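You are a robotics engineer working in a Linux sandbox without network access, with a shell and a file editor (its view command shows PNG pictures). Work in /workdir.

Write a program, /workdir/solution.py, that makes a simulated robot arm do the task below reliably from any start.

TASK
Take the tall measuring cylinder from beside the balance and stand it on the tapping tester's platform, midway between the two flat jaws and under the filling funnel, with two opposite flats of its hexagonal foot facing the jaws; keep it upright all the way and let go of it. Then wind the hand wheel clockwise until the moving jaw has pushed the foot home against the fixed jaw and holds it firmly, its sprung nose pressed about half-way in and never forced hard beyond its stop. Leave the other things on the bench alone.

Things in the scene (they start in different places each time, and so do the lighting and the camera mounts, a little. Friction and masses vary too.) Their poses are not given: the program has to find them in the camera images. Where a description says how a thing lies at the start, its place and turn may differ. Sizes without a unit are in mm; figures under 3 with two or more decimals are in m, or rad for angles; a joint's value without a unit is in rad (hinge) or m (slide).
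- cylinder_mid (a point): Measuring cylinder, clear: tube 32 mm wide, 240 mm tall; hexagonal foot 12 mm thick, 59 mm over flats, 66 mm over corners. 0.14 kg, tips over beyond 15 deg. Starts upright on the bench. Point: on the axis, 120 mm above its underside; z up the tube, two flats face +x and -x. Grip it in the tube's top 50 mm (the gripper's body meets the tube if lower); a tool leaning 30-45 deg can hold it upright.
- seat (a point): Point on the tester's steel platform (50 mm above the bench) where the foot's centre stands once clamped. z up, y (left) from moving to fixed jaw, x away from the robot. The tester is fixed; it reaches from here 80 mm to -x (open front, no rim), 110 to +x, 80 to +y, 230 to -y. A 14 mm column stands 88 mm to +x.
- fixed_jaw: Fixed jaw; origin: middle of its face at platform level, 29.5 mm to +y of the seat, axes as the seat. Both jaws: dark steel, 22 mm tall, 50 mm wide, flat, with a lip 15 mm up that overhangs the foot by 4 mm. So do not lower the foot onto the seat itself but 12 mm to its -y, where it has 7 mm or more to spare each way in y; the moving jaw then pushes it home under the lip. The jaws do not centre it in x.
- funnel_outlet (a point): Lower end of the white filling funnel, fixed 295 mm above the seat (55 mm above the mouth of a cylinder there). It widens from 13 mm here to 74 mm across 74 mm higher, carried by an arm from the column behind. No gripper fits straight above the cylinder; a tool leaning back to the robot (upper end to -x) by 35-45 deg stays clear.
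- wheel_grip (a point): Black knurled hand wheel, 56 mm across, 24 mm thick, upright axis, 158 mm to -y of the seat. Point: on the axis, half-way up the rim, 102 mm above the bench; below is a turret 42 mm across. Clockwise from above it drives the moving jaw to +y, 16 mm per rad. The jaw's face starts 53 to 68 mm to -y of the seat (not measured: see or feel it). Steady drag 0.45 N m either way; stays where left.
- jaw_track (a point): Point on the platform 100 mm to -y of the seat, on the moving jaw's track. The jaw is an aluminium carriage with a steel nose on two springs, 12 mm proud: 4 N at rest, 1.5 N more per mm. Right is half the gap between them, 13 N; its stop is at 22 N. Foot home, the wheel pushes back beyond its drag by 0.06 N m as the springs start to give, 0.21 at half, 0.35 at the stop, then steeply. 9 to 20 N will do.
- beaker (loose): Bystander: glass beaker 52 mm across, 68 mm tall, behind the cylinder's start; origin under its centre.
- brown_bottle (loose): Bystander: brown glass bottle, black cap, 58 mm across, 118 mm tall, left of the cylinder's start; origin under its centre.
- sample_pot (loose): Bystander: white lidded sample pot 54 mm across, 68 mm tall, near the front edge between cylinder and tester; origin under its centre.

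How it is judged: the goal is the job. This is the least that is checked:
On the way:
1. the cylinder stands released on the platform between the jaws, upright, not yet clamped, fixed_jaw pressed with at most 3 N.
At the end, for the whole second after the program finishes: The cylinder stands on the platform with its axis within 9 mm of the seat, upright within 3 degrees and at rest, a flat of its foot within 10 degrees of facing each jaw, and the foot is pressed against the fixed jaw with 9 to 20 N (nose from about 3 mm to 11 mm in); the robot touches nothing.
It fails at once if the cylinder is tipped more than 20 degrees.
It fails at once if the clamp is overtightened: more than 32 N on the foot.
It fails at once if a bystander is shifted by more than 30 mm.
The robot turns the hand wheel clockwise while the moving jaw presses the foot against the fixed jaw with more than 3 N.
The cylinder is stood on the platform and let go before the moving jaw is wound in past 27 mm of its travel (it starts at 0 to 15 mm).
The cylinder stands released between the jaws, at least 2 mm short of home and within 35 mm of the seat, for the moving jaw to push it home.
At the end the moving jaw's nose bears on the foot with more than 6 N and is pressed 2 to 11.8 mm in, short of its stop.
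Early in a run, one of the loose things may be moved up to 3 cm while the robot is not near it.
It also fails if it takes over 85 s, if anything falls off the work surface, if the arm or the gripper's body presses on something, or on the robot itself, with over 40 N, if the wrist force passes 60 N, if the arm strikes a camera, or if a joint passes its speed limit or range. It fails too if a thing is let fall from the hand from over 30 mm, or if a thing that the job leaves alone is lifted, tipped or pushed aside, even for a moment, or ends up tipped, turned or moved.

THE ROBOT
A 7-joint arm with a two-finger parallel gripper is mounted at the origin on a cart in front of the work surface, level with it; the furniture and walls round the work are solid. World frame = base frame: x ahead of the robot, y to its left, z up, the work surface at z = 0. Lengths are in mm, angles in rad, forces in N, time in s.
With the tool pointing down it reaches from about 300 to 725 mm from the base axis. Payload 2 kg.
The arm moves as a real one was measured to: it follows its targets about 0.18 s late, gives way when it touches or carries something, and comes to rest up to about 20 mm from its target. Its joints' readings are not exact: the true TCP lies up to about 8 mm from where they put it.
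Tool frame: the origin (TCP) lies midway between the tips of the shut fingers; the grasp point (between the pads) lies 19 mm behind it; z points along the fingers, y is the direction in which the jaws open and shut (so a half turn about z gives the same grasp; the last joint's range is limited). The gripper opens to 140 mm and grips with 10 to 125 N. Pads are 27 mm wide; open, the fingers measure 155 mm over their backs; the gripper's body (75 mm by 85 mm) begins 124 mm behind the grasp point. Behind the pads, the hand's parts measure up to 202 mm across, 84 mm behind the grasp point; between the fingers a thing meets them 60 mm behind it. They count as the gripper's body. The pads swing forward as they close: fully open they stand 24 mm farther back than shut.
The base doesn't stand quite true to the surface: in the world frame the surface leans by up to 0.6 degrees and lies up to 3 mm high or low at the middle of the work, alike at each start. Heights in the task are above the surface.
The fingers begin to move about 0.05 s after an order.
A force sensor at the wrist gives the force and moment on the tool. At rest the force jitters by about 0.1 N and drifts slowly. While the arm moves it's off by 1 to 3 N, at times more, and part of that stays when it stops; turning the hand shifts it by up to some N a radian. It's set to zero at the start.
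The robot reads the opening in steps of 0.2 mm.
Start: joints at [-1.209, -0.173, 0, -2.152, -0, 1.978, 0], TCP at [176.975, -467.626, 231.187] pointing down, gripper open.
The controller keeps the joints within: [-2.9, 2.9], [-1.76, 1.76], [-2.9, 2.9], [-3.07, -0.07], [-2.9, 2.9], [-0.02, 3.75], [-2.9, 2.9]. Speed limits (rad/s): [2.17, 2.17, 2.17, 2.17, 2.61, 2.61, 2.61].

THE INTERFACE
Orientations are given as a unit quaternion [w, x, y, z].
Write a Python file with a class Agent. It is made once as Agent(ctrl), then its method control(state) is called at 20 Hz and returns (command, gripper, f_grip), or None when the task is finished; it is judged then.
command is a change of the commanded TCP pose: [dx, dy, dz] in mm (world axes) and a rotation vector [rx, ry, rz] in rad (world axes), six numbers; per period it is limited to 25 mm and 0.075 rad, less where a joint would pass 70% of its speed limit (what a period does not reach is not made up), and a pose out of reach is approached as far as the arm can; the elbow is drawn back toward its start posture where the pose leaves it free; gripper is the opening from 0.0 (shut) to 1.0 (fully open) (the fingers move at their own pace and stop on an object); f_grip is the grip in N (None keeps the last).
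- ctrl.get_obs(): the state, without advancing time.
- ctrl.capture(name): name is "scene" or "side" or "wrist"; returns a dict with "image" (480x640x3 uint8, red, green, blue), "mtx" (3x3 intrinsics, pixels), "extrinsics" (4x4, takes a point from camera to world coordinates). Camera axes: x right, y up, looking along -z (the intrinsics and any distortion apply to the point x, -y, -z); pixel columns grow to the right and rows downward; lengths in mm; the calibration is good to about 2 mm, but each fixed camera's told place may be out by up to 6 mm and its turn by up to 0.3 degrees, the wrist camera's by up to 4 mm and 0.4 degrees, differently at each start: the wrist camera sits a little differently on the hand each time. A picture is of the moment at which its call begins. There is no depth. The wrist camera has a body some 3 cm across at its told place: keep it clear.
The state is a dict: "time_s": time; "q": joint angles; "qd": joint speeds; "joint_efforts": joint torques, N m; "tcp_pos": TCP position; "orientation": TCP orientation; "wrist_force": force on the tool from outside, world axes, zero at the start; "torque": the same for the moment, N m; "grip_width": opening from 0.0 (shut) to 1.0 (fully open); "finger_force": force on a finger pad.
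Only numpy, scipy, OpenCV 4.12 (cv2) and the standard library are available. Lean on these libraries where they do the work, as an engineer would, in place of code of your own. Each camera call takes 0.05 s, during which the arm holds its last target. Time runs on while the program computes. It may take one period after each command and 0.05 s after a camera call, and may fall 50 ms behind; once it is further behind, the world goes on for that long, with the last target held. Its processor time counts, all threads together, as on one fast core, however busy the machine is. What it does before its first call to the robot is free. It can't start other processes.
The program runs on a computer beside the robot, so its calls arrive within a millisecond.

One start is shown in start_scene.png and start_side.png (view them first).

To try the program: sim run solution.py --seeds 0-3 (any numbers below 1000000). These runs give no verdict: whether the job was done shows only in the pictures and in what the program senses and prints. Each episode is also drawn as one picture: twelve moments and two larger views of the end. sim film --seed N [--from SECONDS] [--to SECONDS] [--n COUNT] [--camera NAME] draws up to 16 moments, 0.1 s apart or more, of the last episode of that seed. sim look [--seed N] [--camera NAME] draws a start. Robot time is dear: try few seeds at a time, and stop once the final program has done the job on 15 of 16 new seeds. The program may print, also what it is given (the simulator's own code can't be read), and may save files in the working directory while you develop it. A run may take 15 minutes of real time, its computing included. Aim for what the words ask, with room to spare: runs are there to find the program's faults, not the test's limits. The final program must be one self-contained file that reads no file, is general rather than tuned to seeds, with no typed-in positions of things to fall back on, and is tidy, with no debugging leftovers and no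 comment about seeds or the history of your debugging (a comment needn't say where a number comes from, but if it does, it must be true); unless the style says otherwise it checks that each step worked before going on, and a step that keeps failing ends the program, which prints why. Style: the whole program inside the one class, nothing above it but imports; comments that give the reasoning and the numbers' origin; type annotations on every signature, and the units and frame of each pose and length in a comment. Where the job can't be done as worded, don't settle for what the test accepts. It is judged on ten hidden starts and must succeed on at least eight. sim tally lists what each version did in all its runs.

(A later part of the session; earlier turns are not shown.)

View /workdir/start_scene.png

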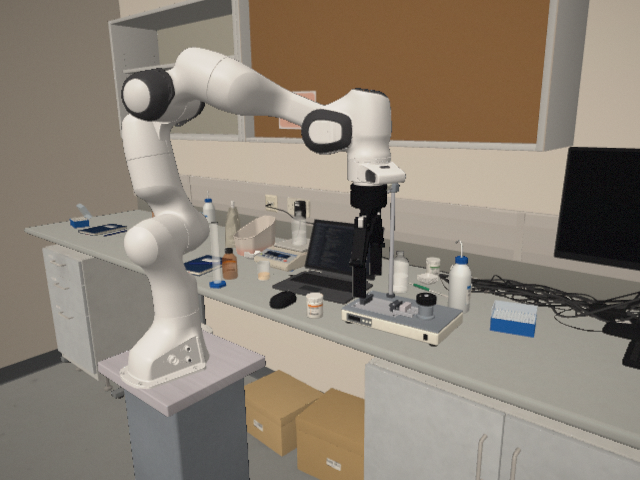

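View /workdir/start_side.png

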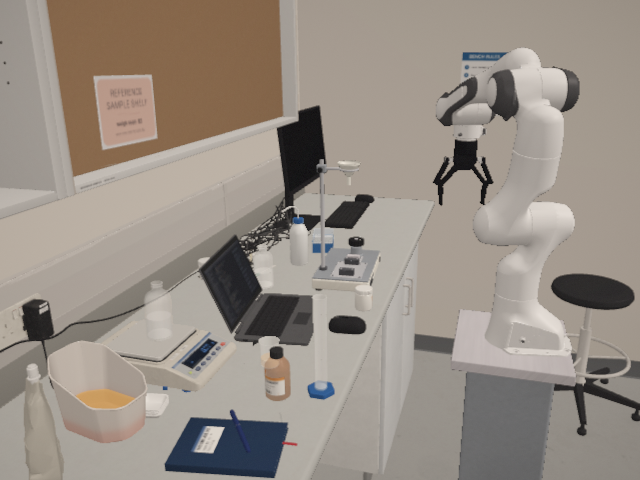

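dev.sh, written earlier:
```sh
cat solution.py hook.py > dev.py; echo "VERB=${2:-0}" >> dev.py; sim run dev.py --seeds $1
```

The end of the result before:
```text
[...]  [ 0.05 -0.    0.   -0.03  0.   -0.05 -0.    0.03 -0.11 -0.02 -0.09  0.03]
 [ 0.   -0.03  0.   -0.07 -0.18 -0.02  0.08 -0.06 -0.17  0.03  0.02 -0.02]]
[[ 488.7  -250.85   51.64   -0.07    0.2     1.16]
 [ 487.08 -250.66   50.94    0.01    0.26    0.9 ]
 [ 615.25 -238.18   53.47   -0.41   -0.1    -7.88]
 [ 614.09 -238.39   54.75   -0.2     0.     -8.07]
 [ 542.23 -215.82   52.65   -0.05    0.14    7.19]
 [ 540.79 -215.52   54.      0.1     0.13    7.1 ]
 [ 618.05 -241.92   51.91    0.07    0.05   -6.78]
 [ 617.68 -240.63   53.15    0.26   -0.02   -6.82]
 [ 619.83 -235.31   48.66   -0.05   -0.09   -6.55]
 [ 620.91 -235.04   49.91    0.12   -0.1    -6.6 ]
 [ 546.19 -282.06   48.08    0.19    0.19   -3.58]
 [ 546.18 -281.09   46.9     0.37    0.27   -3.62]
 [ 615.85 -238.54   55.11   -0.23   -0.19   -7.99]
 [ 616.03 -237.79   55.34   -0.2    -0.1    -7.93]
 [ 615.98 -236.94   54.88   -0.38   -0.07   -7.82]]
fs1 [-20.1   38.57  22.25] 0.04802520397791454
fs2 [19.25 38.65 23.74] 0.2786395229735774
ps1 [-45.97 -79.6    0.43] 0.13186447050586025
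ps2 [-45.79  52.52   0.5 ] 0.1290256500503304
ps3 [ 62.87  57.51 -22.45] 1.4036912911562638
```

```bash
cd /workdir; python3 - <<'E'
s=open('solution.py').read()
def rep(a,b):
    global s
    assert s.count(a)==1,a
    s=s.replace(a,b)
def between(a,b,new):
    global s
    i=s.index(a);j=s.index(b,i);s=s[:i]+new+s[j:]
between("        [(-79.0, 78.0, -4.7)","    SCREW_X",'''        [(-79.0, 78.5, -5.1), (-79.0, -229.5, -5.1)],  # dark deck on the paler case and bench
        [(109.0, 78.5, -2.5), (-79.0, 78.5, -2.5)],
        [(109.0, -229.5, -2.5), (109.0, 78.5, -2.5)],
        [(-79.0, -229.5, -2.5), (109.0, -229.5, -2.5)],
        [(-53.0, -88.8, 0.0), (-53.0, 60.7, 0.0)],  # bright platform on the deck
        [(-53.0, 60.7, 0.0), (50.8, 60.7, 0.0)],
        [(50.8, 60.7, 0.0), (50.8, -88.8, 0.0)],
        [(-35.0, -88.8, 0.0), (-53.0, -88.8, 0.0)],
        [(-24.8, 46.0, 0.0), (-24.8, 29.5, 0.0)],  # dark fixed jaw on the platform
        [(25.0, 46.0, 20.0), (-25.0, 46.0, 20.0)],
    ])
    FOOT_SEEN = 29.05  # axis to flat as the foot's outline shows in the pictures
''')
rep("radius = self.APOTHEM /","radius = self.FOOT_SEEN /")
rep("SCREW_X, SCREW_BACK = 19.5, 8.0","SCREW_X, SCREW_BACK = 19.6, 8.5")
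rep("        self.trail: deque[tuple[np.ndarray, Rotation]] = deque(maxlen=4)\n","")
rep("from collections import deque\n","")
between("    def rebase","    def ease",'''    def rebase(self) -> None:
        """Takes the arm's present pose as its aim, leaving the commanded pose as it is."""
        self.aim, self.aim_rot = self.pos.copy(), self.rot  # grasp point and tool turn, world
        self.lead = np.zeros(6)  # what `track` has put between the aim and the commanded pose
        self.error = np.zeros(6)

    def order(self, step: np.ndarray) -> Order:
        """The order that shifts the grasp point by step[:3] and turns about it by step[3:] (world)."""
        swing = np.cross(step[3:], self.aim_rot.apply(self.PAD_BACK * self.UP))
        return np.r_[step[:3] + swing, step[3:]], self.opening / self.STROKE, self.grip

    def track(self, pos: np.ndarray, rot: Rotation, rest: np.ndarray | None = None) -> Order:
        """One period towards a grasp point and tool turn (world).

        The arm is late, soft and sticky. So the command runs ahead of the aim by the arm's lag,
        and a PID term stiffens it. The integral's input is clipped: it frees a stuck joint but
        does not wind up during a move. Given the force at `rest`, the hand yields to force in
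        place of holding its position.
        """
        if np.linalg.norm(self.force) > (25 if rest is None else 45):
            raise RuntimeError(f"the hand has run into something ({self.force.round()} N)")
        step = np.r_[pos - self.aim, (rot * self.aim_rot.inv()).as_rotvec()]
        error = np.r_[self.aim - self.pos, (self.aim_rot * self.rot.inv()).as_rotvec()]
        if rest is not None:
            error[:3] = 0.0
        lead = 0.15 * step / self.PERIOD + np.repeat([1.3, 0.8], 3) * error
        lead[:3] += 0.1 * (error - self.error)[:3] / self.PERIOD
        most = np.repeat([2.0, 0.008], 3)
        command = step + lead - self.lead + np.repeat([0.2, 0.15], 3) * np.clip(error, -most, most)
        if rest is not None:
            command[:3] += self.give(rest)[:3]
        self.aim, self.aim_rot, self.lead, self.error = pos, rot, lead, error
        return self.order(command)

    def give(self, rest: np.ndarray) -> np.ndarray:
        """A step (world) that eases whatever force exceeds the sensor's 1.5 N of doubt."""
        push = self.force - rest
        return np.r_[0.15 * (push - np.clip(push, -1.5, 1.5)), 0, 0, 0]

''')
rep("""        return 0.5 - 0.5 * np.cos(np.pi * np.arange(1, count + 1) / count)""","""        time = np.arange(1, count + 1) / count
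        return time ** 3 * (10 - 15 * time + 6 * time ** 2)  # least jerk; top speed 1.9 times the mean""")
rep("max(seconds, 0.3)","max(seconds, 0.5)")
rep("self.ease(np.pi / 2 * max(np.linalg.norm(pos - start) / speed, np.linalg.norm(turn) / 0.9))","self.ease(0.3 + 1.9 * max(np.linalg.norm(pos - start) / speed, np.linalg.norm(turn) / 1.1))")
rep("speed: float = 300.0","speed: float = 360.0");rep("and 0.9 rad/s","and 1.1 rad/s")
rep("self.ease(np.pi / 2 * abs(angle) / 0.7)","self.ease(0.3 + 1.9 * abs(angle) / 0.9)")
rep("self.order(np.zeros(3), np.zeros(3))","self.order(np.zeros(6))")
rep("self.order(np.zeros(3) if rest is None else self.give(rest), np.zeros(3))","self.order(np.zeros(6) if rest is None else self.give(rest))")
between("        yield from self.steer([-70","    def stand","""        yield from self.settle(2.0)
        self.foot_on_tester()
        yield from self.steer(28.0, 3.0)

""")
rep("self.steer([0, 0, 9], 1.5)","self.steer(8.0, 2.0)")
between("    def steer","    # ----",'''    def steer(self, height: float, within: float) -> Steps:
        """Moves the held foot to `height` over the set-down point (seat frame), by sight."""
        goal = self.SET_DOWN + height * self.UP
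        for _ in range(4):
            rot = Rotation.from_rotvec(-self.skew * self.UP) * self.aim_rot
            yield from self.move(self.to_world(self.seat, goal) - rot.apply(self.hang), rot, speed=160)
            yield from self.settle(within - 0.5)
            miss = goal - self.foot_on_tester()
            if np.hypot(*miss[:2]) < within and abs(miss[2]) < 4 and abs(self.skew) < np.radians(2.5):
                return
        raise RuntimeError("the foot will not line up with the jaws")

''')
rep("""            place, turn = self.foot_on_tester()
            miss = place - self.SET_DOWN""","""            miss = self.foot_on_tester() - self.SET_DOWN""")
rep("< 3.5 and abs(turn)","< 4 and abs(self.skew)")
rep('''foot_on_tester(self) -> tuple[np.ndarray, float]:
        """The held foot's place in the seat frame and its turn from square, from one picture."""''','''foot_on_tester(self) -> np.ndarray:
        """The held foot's place in the seat frame; also notes how it hangs and its turn from square."""''')
rep("                return self.to_body(self.seat, foot[:3]), self.hex_turn(foot[5] - self.seat[5])","                self.skew = self.hex_turn(foot[5] - self.seat[5])\n                return self.to_body(self.seat, foot[:3])")
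rep("""        # 4 N is above the sensor's error in motion and well over the cylinder's weight.
        while self.force[2] - rest < 4.0""","""        # 2.5 N is more than the cylinder weighs and above the sensor's error at this speed.
        while self.force[2] - rest < 2.5""")
rep("touch_down(20.0)","touch_down(22.0)")
open('solution.py','w').write(s)
h=open('hook.py').read().replace("f'{r[0]} {r[1]*57.3:.1f} hang","f'{r} {s.skew*57.3:.1f} hang");open('hook.py','w').write(h)
E
sh dev.sh 0; python3 pl.py 40a0c0ef 0 70
```

View /workdir/a.png

```text
seed 0: ran (5.95 s)
  peaks (forces smoothed over 0.04 s; joint_speed as a share of its limit): {'wrist_N': 6.27, 'joint_speed': 0.43}
  printed:
    id 40a0c0ef
    Stopped at 4.7 s: the arm does not reach its aim
seed 0 drawn, picture: /workdir/pics/film_14_0.png
1 run
```

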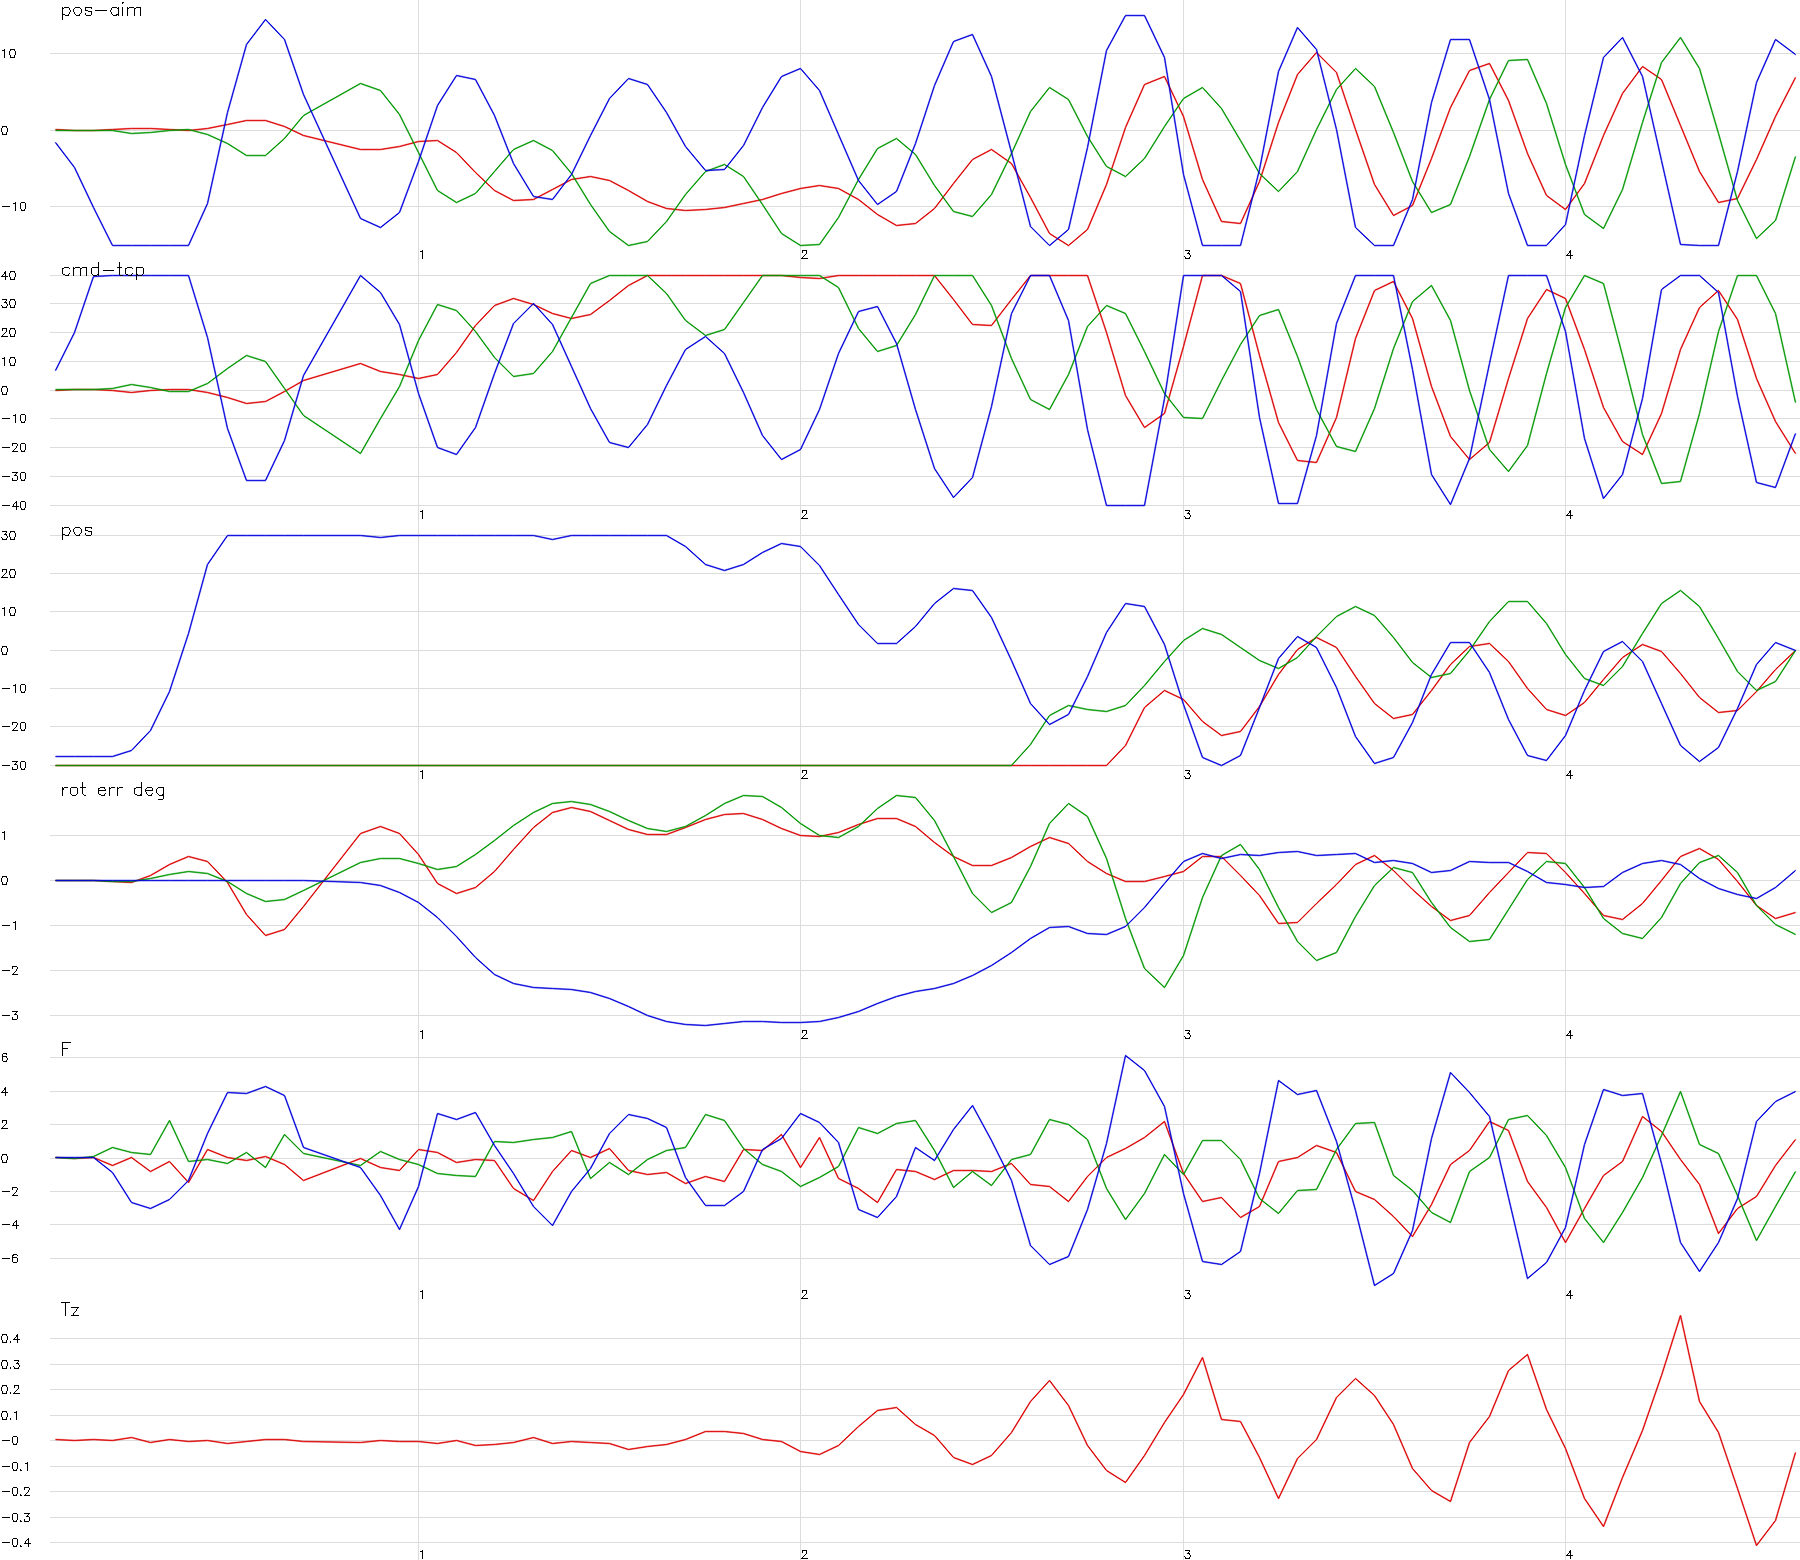

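```bash
cd /workdir; cat > tune.py <<'E'
import numpy as np,itertools
G=np.array(list(itertools.product([0,.3,.5,.7],[0,.04,.07],[.1,.15,.22],[1.,2,4],[0,.08,.15],[0,1,2,3,4])))
kp,kd,ki,cl,ff,dl=G.T;dl=dl.astype(int);N=len(G)
def sim(tau,mu,fr,delay,D,T,bias):
    x=np.zeros(N);v=x*0;I=x*0;pe=x*0;H=[x*0]*20;n=int(T/.05);s=np.clip(np.arange(200)/n,0,1);r=D*s**3*(10-15*s+6*s*s);X=[]
    for k in range(n+40):
        e=r[np.maximum(k-dl,0)]-x;I=I+ki*np.clip(e,-cl,cl);c=r[k+1]+ff*(r[k+1]-r[k])/.05+kp*e+kd*(e-pe)/.05+I;pe=e
        for j in range(10):
            H.append(c);u=H[-1-int(delay/.005)]-x-bias*s[k];v=v+(u-tau*v)/mu*.005;v=np.sign(v)*np.maximum(abs(v)-fr/mu*.005,0);x=x+v*.005
        X.append(x)
    E=np.array(X)-D;return abs(E[n+8:n+24]).mean(0),E.max(0),abs(E[n+30:]).max(0)
R=np.array([sim(tau,mu,fr,.07,D,T,b) for tau,mu,fr in[(.11,.015,1.5),(.2,.022,5),(.09,.008,2),(.13,.018,3)] for D,T,b in[(95,1.4,3),(60,1.3,-2),(20,.55,0),(4,.5,0),(500,3,5)]])
J=R[:,0].mean(0)+.3*R[:,1].mean(0)+.3*R[:,2].max(0)+.1*R[:,0].max(0)
for i in np.argsort(J)[:14]:print(G[i],J[i].round(2),R[:,:,i].mean(0).round(1),R[:,:,i].max(0).round(1))
E
python3 tune.py
```

```text
[0.7  0.07 0.22 4.   0.08 3.  ] 1.16 [0.7 0.6 0.1] [2.2 2.8 0.3]
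[0.7  0.04 0.22 4.   0.08 3.  ] 1.25 [0.7 0.6 0.1] [2.3 3.1 0.5]
[0.7  0.04 0.15 1.   0.   3.  ] 1.37 [0.6 0.6 0.3] [1.6 3.6 1.3]
[0.5  0.04 0.22 4.   0.08 3.  ] 1.37 [0.7 0.8 0.3] [2.3 2.9 0.6]
[0.7  0.07 0.22 4.   0.08 2.  ] 1.4 [0.6 1.4 0.1] [2.2 5.4 0.5]
[0.7  0.07 0.15 1.   0.   3.  ] 1.4 [0.6 0.5 0.3] [1.7 3.2 1.5]
[0.7  0.07 0.22 4.   0.   4.  ] 1.4 [0.7 0.9 0.1] [2.4 3.5 0.5]
[0.7  0.04 0.22 4.   0.08 2.  ] 1.48 [0.6 1.6 0.2] [2.1 5.9 0.8]
[0.7  0.07 0.22 4.   0.15 1.  ] 1.5 [0.5 1.9 0.2] [1.4 8.1 0.9]
[0.7  0.   0.22 4.   0.08 3.  ] 1.5 [0.8 0.8 0.3] [2.3 3.4 1. ]
[0.7  0.   0.15 1.   0.   3.  ] 1.52 [0.6 0.7 0.4] [1.7 4.2 1.7]
[0.7  0.07 0.1  2.   0.   3.  ] 1.53 [0.7 0.6 0.5] [1.8 3.3 1.5]
[0.7  0.04 0.22 4.   0.15 1.  ] 1.53 [0.5 2.  0.2] [1.4 8.9 0.8]
[0.7  0.07 0.22 1.   0.   3.  ] 1.53 [0.6 0.8 0.3] [1.8 3.5 1.8]
```

```bash
cd /workdir; cat > ed.py <<'E'
s=open('solution.py').read()
def rep(a,b):
    global s
    assert s.count(a)==1,(s.count(a),a)
    s=s.replace(a,b)
def between(a,b,new):
    global s
    i=s.index(a);j=s.index(b,i);s=s[:i]+new+s[j:]
def save(): open('solution.py','w').write(s)
E
python3 - <<'E'
from ed import *
rep("from collections.abc","from collections import deque\nfrom collections.abc")
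between("        self.lead = np.zeros(6)","    def order","""        self.trail = deque([(self.aim, self.aim_rot)] * 4, maxlen=4)  # the last 0.2 s of aims
        self.boost, self.error = np.zeros(6), np.zeros(6)  # the PD term and its input, last period

""")
between("        The arm is late, soft","        if np.linalg.norm(self.force)",'''        The arm is soft and sticky, so a PID term is added. Its error is taken against the aim of
        0.2 s ago, about how late the arm follows; that lag also keeps the gains low. The
        integral's input is clipped: it frees a stuck joint but does not wind up during a move.
        Given the force at `rest` (world), the hand yields to force in place of holding its position.
        """
''')
between("        error = np.r_[self.aim - self.pos","        return self.order(command)",'''        due, due_rot = self.trail[0]
        error = np.r_[due - self.pos, (due_rot * self.rot.inv()).as_rotvec()]
        if rest is not None:
            error[:3] = 0.0
            step += self.give(rest)
        boost = 0.55 * error + np.repeat([0.035, 0.0], 3) * (error - self.error) / self.PERIOD
        most = np.repeat([2.0, 0.008], 3)
        command = step + boost - self.boost + 0.17 * np.clip(error, -most, most)
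        self.aim, self.aim_rot, self.boost, self.error = pos, rot, boost, error
        self.trail.append((pos, rot))
''')
rep("""            yield from self.move(self.aim + 70 * self.UP, self.aim_rot)
""","""            yield from self.move(self.aim + 70 * self.UP, self.aim_rot)
            yield from self.settle(10.0)
""")
rep("            yield from self.hold(0.2)\n        else:\n            raise RuntimeError(\"the fixed","        else:\n            raise RuntimeError(\"the fixed")
rep("""rot, speed=200)
""","""rot, speed=260)
                yield from self.settle(5.0)
""")
rep("""self.aim_rot, speed=160)
""","""self.aim_rot, speed=200)
        yield from self.settle(5.0)
""")
save()
E
sh dev.sh 0; python3 pl.py 40a0c0ef 0 70
```

View /workdir/a.png

```text
seed 0: ran (33.61 s, 0.16 s of it while the program computed)
  peaks (forces smoothed over 0.04 s; joint_speed as a share of its limit): {'wrist_N': 4.58, 'joint_speed': 0.65}
  printed:
    id 40a0c0ef
    4.7 survey err [-0.   1.1  0.5] F [-1.3 -0.4 -1. ] w 139.9 [-0.5 -0.4 -0.2 -2.6  0.6  2.6 -1.1] Tz 0.01 [575.3 281.9   6. ]
    15.4 pick err [2.2 0.6 0.5] F [-1.5 -1.3 -2.1] w 30.6 [ 0.5 -0.3 -0.1 -2.3  0.4  2.7 -0.6] Tz 0.06 
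       18.5 foot_on_tester [-98.3 -10.8  44.4] -0.3 hang [-142.7   -1.1  155.6]
       20.6 foot_on_tester [  1.6 -13.   29.5] 0.3 hang [-142.7   -1.2  155.7]
    20.6 carry err [0.1 0.2 1.2] F [-0.5 -0.2 -2.2] w 30.6 [ 0.  -0.2 -0.4 -2.4  0.5  2.9 -0.7] Tz 0.03 
       22.4 foot_on_tester [  2.4 -14.4   6.5] -0.2 hang [-142.7   -1.2  156.1]
       23.0 foot_on_tester [  0.2 -13.5   8.2] -0.0 hang [-142.7   -1.2  156. ]
    24.8 touch_down err [0. 0. 0.] F [-2.3  0.2  1.8] w 30.6 [-0.1 -0.1 -0.3 -2.4  0.7  2.9 -0.9] Tz 0.07 True
       24.8 foot_on_tester [-1.6 -9.1 -1. ] 0.3 hang [-144.    -1.2  155. ]
       27.5 read_jaw [-67.7   0. ]
    27.5 stand err [ 1.5 -0.8 -0.3] F [-0.8 -0.3 -0.8] w 90.0 [-0.3 -0.4 -0.2 -2.6  0.6  2.9 -0.9] Tz 0.01 
    Stopped at 32.3 s: the arm does not reach its aim
seed 0 drawn, picture: /workdir/pics/film_15_0.png
1 run
```

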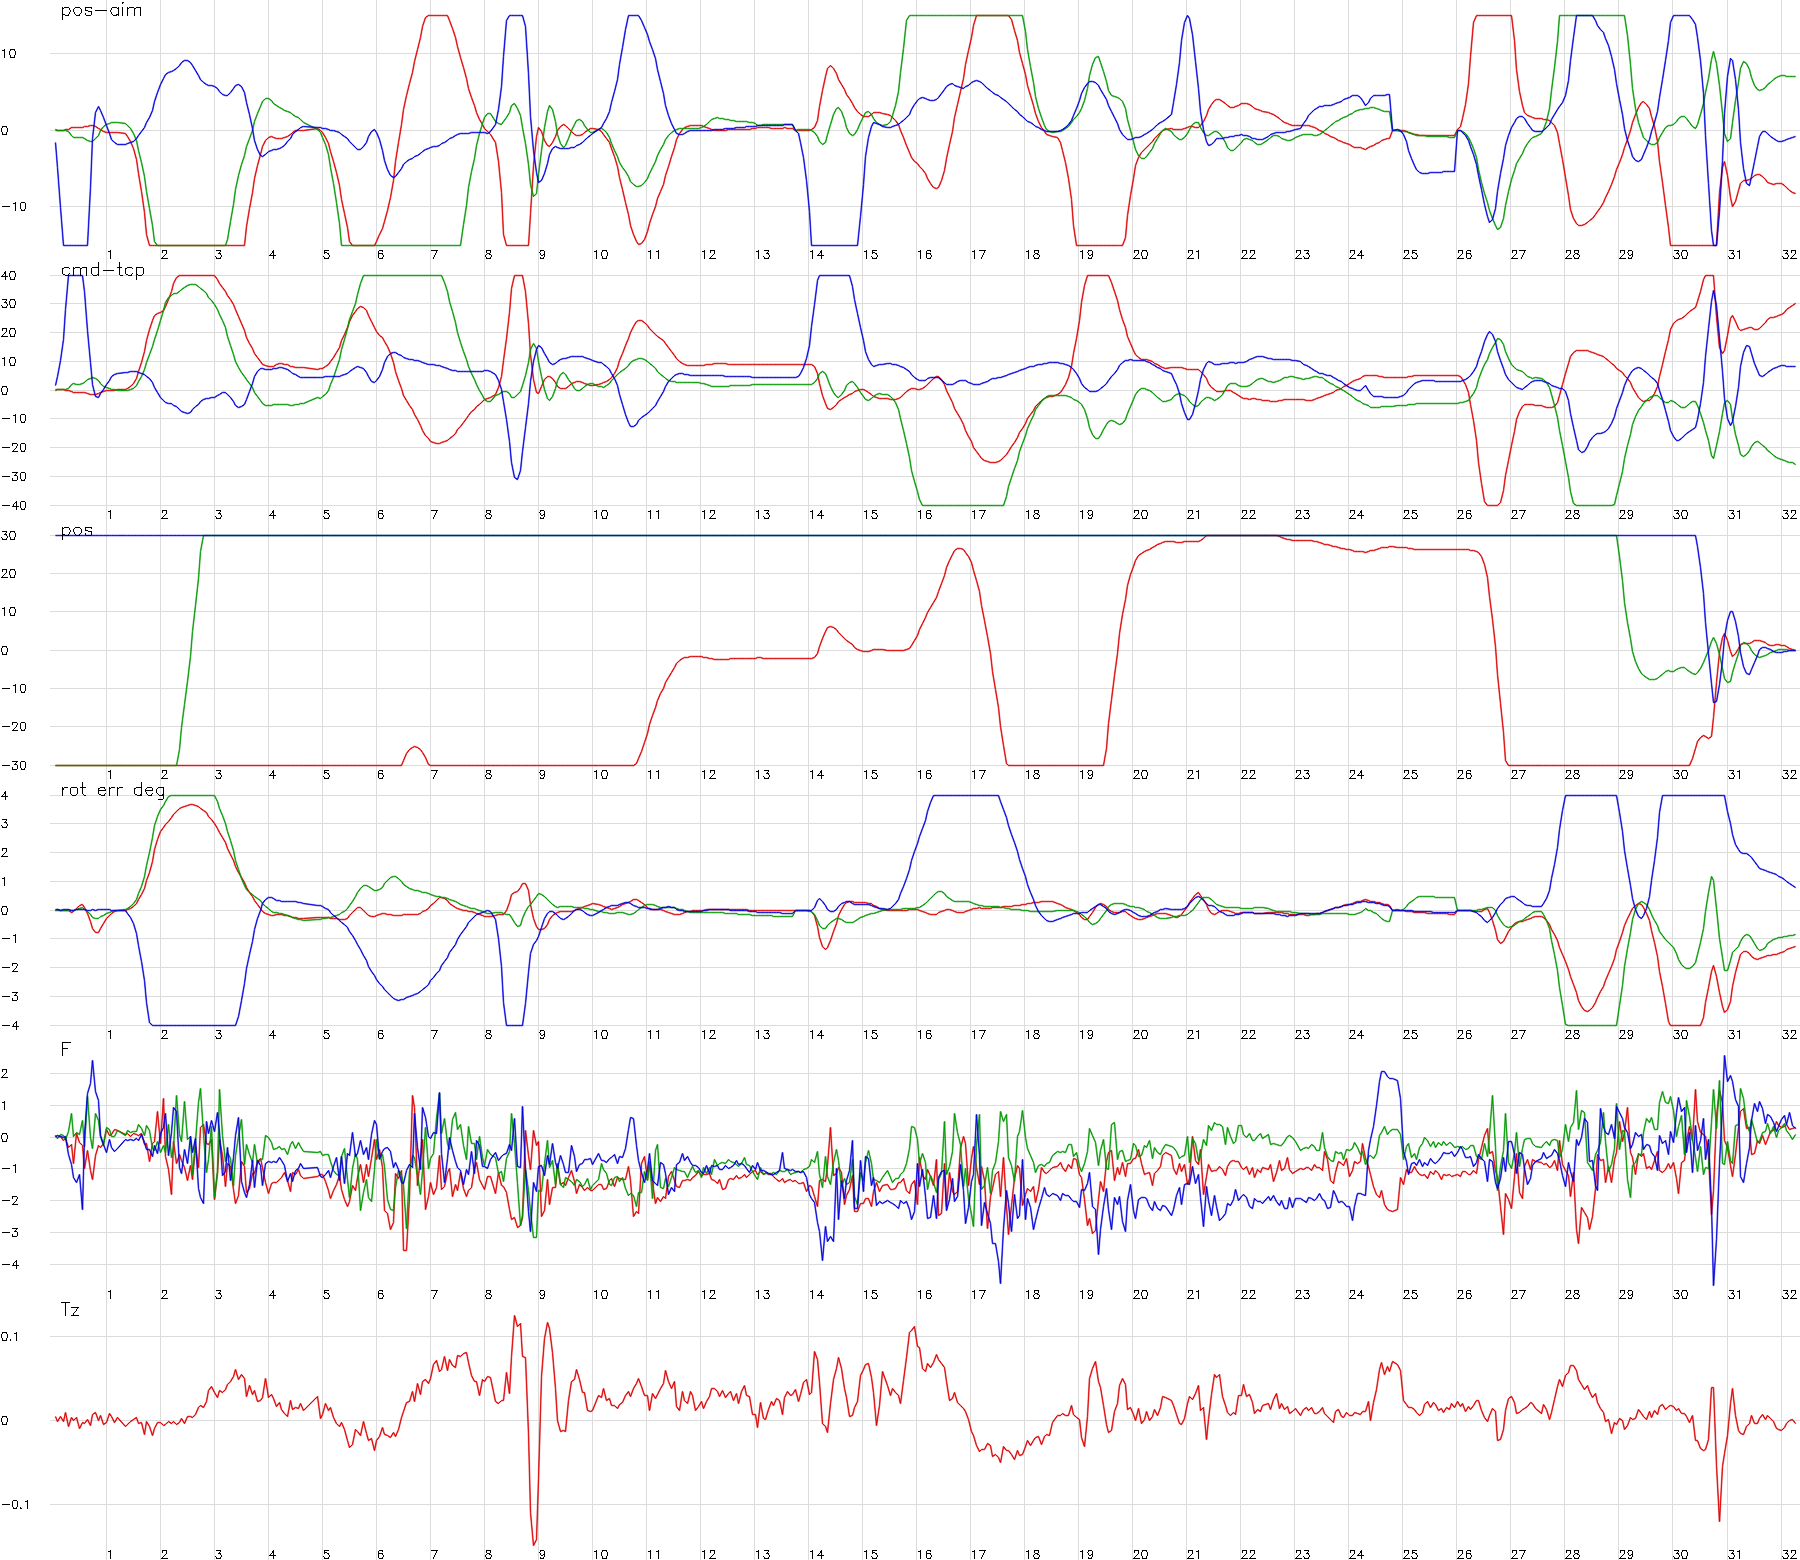

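```bash
cd /workdir; python3 - <<'E'
import pickle,numpy as np
np.set_printoptions(precision=2,suppress=True,linewidth=150)
P,L=pickle.load(open('d2/40a0c0ef.pkl','rb'))
for l in L[-100::5]:print(round(l[0]['time_s'],1),l[0]['q'],l[0]['qd'],l[0]['tcp_pos'])
from ed import *
between("        for share in self.ease(0.3 + 1.9 * max(np","            yield self.track(Rotation","""        # The wrist, 330 mm up the tool, can have much farther to go than the fingers.
        wrist = pos - start - rot.apply(330 * self.UP) + start_rot.apply(330 * self.UP)
        seconds = max(np.linalg.norm(pos - start) / speed, np.linalg.norm(wrist) / 260, np.linalg.norm(turn) / 1.0)
        for share in self.ease(0.4 + 1.9 * seconds):
""")
rep("and 1.1 rad/s","and 1 rad/s")
rep("0.17 * np.clip(error, -most, most)","0.03 * error + 0.14 * np.clip(error, -most, most)")
rep("The\n        integral's input is clipped:","Most\n        of the integral's input is clipped:")
save()
E
sh dev.sh 0; python3 pl.py 40a0c0ef 28 70
```

View /workdir/a.png

```text
27.3 [-0.27 -0.4  -0.17 -2.62  0.61  2.89 -0.86] [ 0.    0.    0.02 -0.02 -0.05 -0.    0.07] [ 544.21 -240.03  267.12]
27.6 [-0.27 -0.4  -0.17 -2.62  0.6   2.89 -0.85] [-0.   -0.   -0.   -0.   -0.01  0.    0.02] [ 543.77 -238.96  265.85]
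27.9 [-0.27 -0.4  -0.17 -2.62  0.58  2.88 -0.83] [-0.06  0.    0.    0.   -0.16 -0.07  0.2 ] [ 542.65 -239.08  264.66]
28.1 [-0.33 -0.4  -0.14 -2.61  0.5   2.83 -0.72] [-0.43  0.1   0.24  0.25 -0.54 -0.39  0.72] [ 533.78 -248.06  261.04]
28.4 [-0.45 -0.31 -0.07 -2.48  0.33  2.7  -0.49] [-0.45  0.57  0.24  0.69 -0.74 -0.63  1.06] [ 532.59 -277.5   255.44]
28.6 [-0.53 -0.14 -0.04 -2.27  0.17  2.51 -0.24] [-0.2   0.76  0.01  1.03 -0.53 -0.87  0.88] [ 534.09 -319.07  235.25]
28.9 [-0.57  0.05 -0.04 -2.    0.07  2.29 -0.05] [-0.09  0.78 -0.02  1.06 -0.27 -0.83  0.6 ] [ 536.72 -361.71  219.67]
29.1 [-0.58  0.23 -0.05 -1.76  0.02  2.11  0.06] [-0.03  0.58 -0.05  0.82 -0.09 -0.56  0.29] [ 540.27 -394.06  204.97]
29.4 [-0.59  0.32 -0.06 -1.62  0.01  2.03  0.1 ] [-0.01  0.15 -0.    0.24 -0.02 -0.13  0.06] [ 544.76 -410.94  199.88]
29.6 [-0.59  0.33 -0.06 -1.61  0.01  2.02  0.11] [-0.01  0.    0.    0.   -0.   -0.01  0.01] [ 545.65 -413.97  201.45]
29.9 [-0.59  0.34 -0.06 -1.59  0.01  1.99  0.13] [-0.    0.11  0.    0.21 -0.   -0.26  0.25] [ 541.73 -411.65  201.56]
30.1 [-0.6   0.42 -0.06 -1.47  0.04  1.89  0.23] [-0.06  0.55  0.    0.74  0.25 -0.53  0.49] [ 545.84 -409.77  194.68]
30.4 [-0.62  0.59 -0.06 -1.23  0.1   1.73  0.37] [-0.13  0.83  0.    1.2   0.29 -0.78  0.65] [ 558.73 -409.1   175.35]
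30.6 [-0.66  0.81 -0.05 -0.93  0.16  1.53  0.52] [-0.14  0.91  0.09  1.17  0.11 -0.75  0.45] [ 563.65 -402.63  147.57]
30.9 [-0.7   1.    0.02 -0.64  0.17  1.42  0.66] [-0.12  0.35  0.18  0.89  0.01 -0.16  0.49] [ 586.13 -400.83  131.58]
31.1 [-0.71  1.03  0.01 -0.55  0.2   1.36  0.71] [-0.07  0.15  0.18  0.17  0.   -0.16  0.19] [ 585.47 -405.49  150.59]
31.4 [-0.73  1.07  0.06 -0.52  0.17  1.36  0.74] [-0.03  0.08  0.1   0.08 -0.11 -0.    0.03] [ 588.79 -397.38  134.63]
31.6 [-0.74  1.07  0.08 -0.51  0.15  1.35  0.75] [-0.03 -0.    0.07  0.04 -0.03 -0.04  0.04] [ 589.81 -401.07  140.81]
31.9 [-0.74  1.07  0.1  -0.5   0.14  1.35  0.76] [-0.02  0.01  0.09 -0.   -0.08 -0.    0.04] [ 588.4  -399.56  140.48]
32.1 [-0.75  1.07  0.12 -0.5   0.12  1.35  0.77] [-0.03 -0.    0.07 -0.   -0.05 -0.01  0.03] [ 587.95 -399.02  140.45]
seed 0: ran (36.55 s)
  peaks (forces smoothed over 0.04 s; joint_speed as a share of its limit): {'wrist_N': 4.02, 'joint_speed': 0.56}
  printed:
    id 40a0c0ef
    4.5 survey err [-1.1  2.3 -1.5] F [-1.2 -0.4 -1.4] w 139.9 [-0.5 -0.4 -0.2 -2.6  0.6  2.6 -1.1] Tz 0.00 [575.3 281.9   6. ]
    16.3 pick err [0.3 0.4 1.4] F [-1.5 -1.3 -2.3] w 30.6 [ 0.4 -0.3 -0.1 -2.3  0.4  2.7 -0.6] Tz 0.03 
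       19.6 foot_on_tester [-98.2 -11.7  44.3] -0.2 hang [-143.7   -2.3  155.3]
       21.6 foot_on_tester [  3.4 -13.2  27.8] 0.2 hang [-143.7   -2.3  155.6]
       22.4 foot_on_tester [  2.5 -14.1  29.1] 0.1 hang [-143.7   -2.3  155.7]
       23.0 foot_on_tester [  1.8 -11.9  28.7] -0.2 hang [-143.8   -2.3  155.8]
    23.0 carry err [ 1.3 -0.5  1. ] F [-1.  -0.2 -2. ] w 30.6 [-0.1 -0.2 -0.3 -2.4  0.5  2.9 -0.7] Tz 0.02 
       24.9 foot_on_tester [ -0.6 -13.3   5.9] 0.1 hang [-143.8   -2.3  156. ]
    26.8 touch_down err [0. 0. 0.] F [-2.1 -0.4  1. ] w 30.6 [-0.1 -0.1 -0.2 -2.4  0.7  2.9 -0.9] Tz 0.05 True
       26.8 foot_on_tester [ -0.2 -12.   -1. ] 0.0 hang [-144.8   -2.3  154.8]
       29.6 read_jaw [-68.   0.]
    29.6 stand err [-1.5  0.4 -0.3] F [-1.  -0.3 -1. ] w 90.0 [-0.3 -0.4 -0.2 -2.6  0.6  2.9 -0.9] Tz 0.01 
    Stopped at 35.2 s: the arm does not reach its aim
seed 0 drawn, picture: /workdir/pics/film_16_0.png
1 run
```

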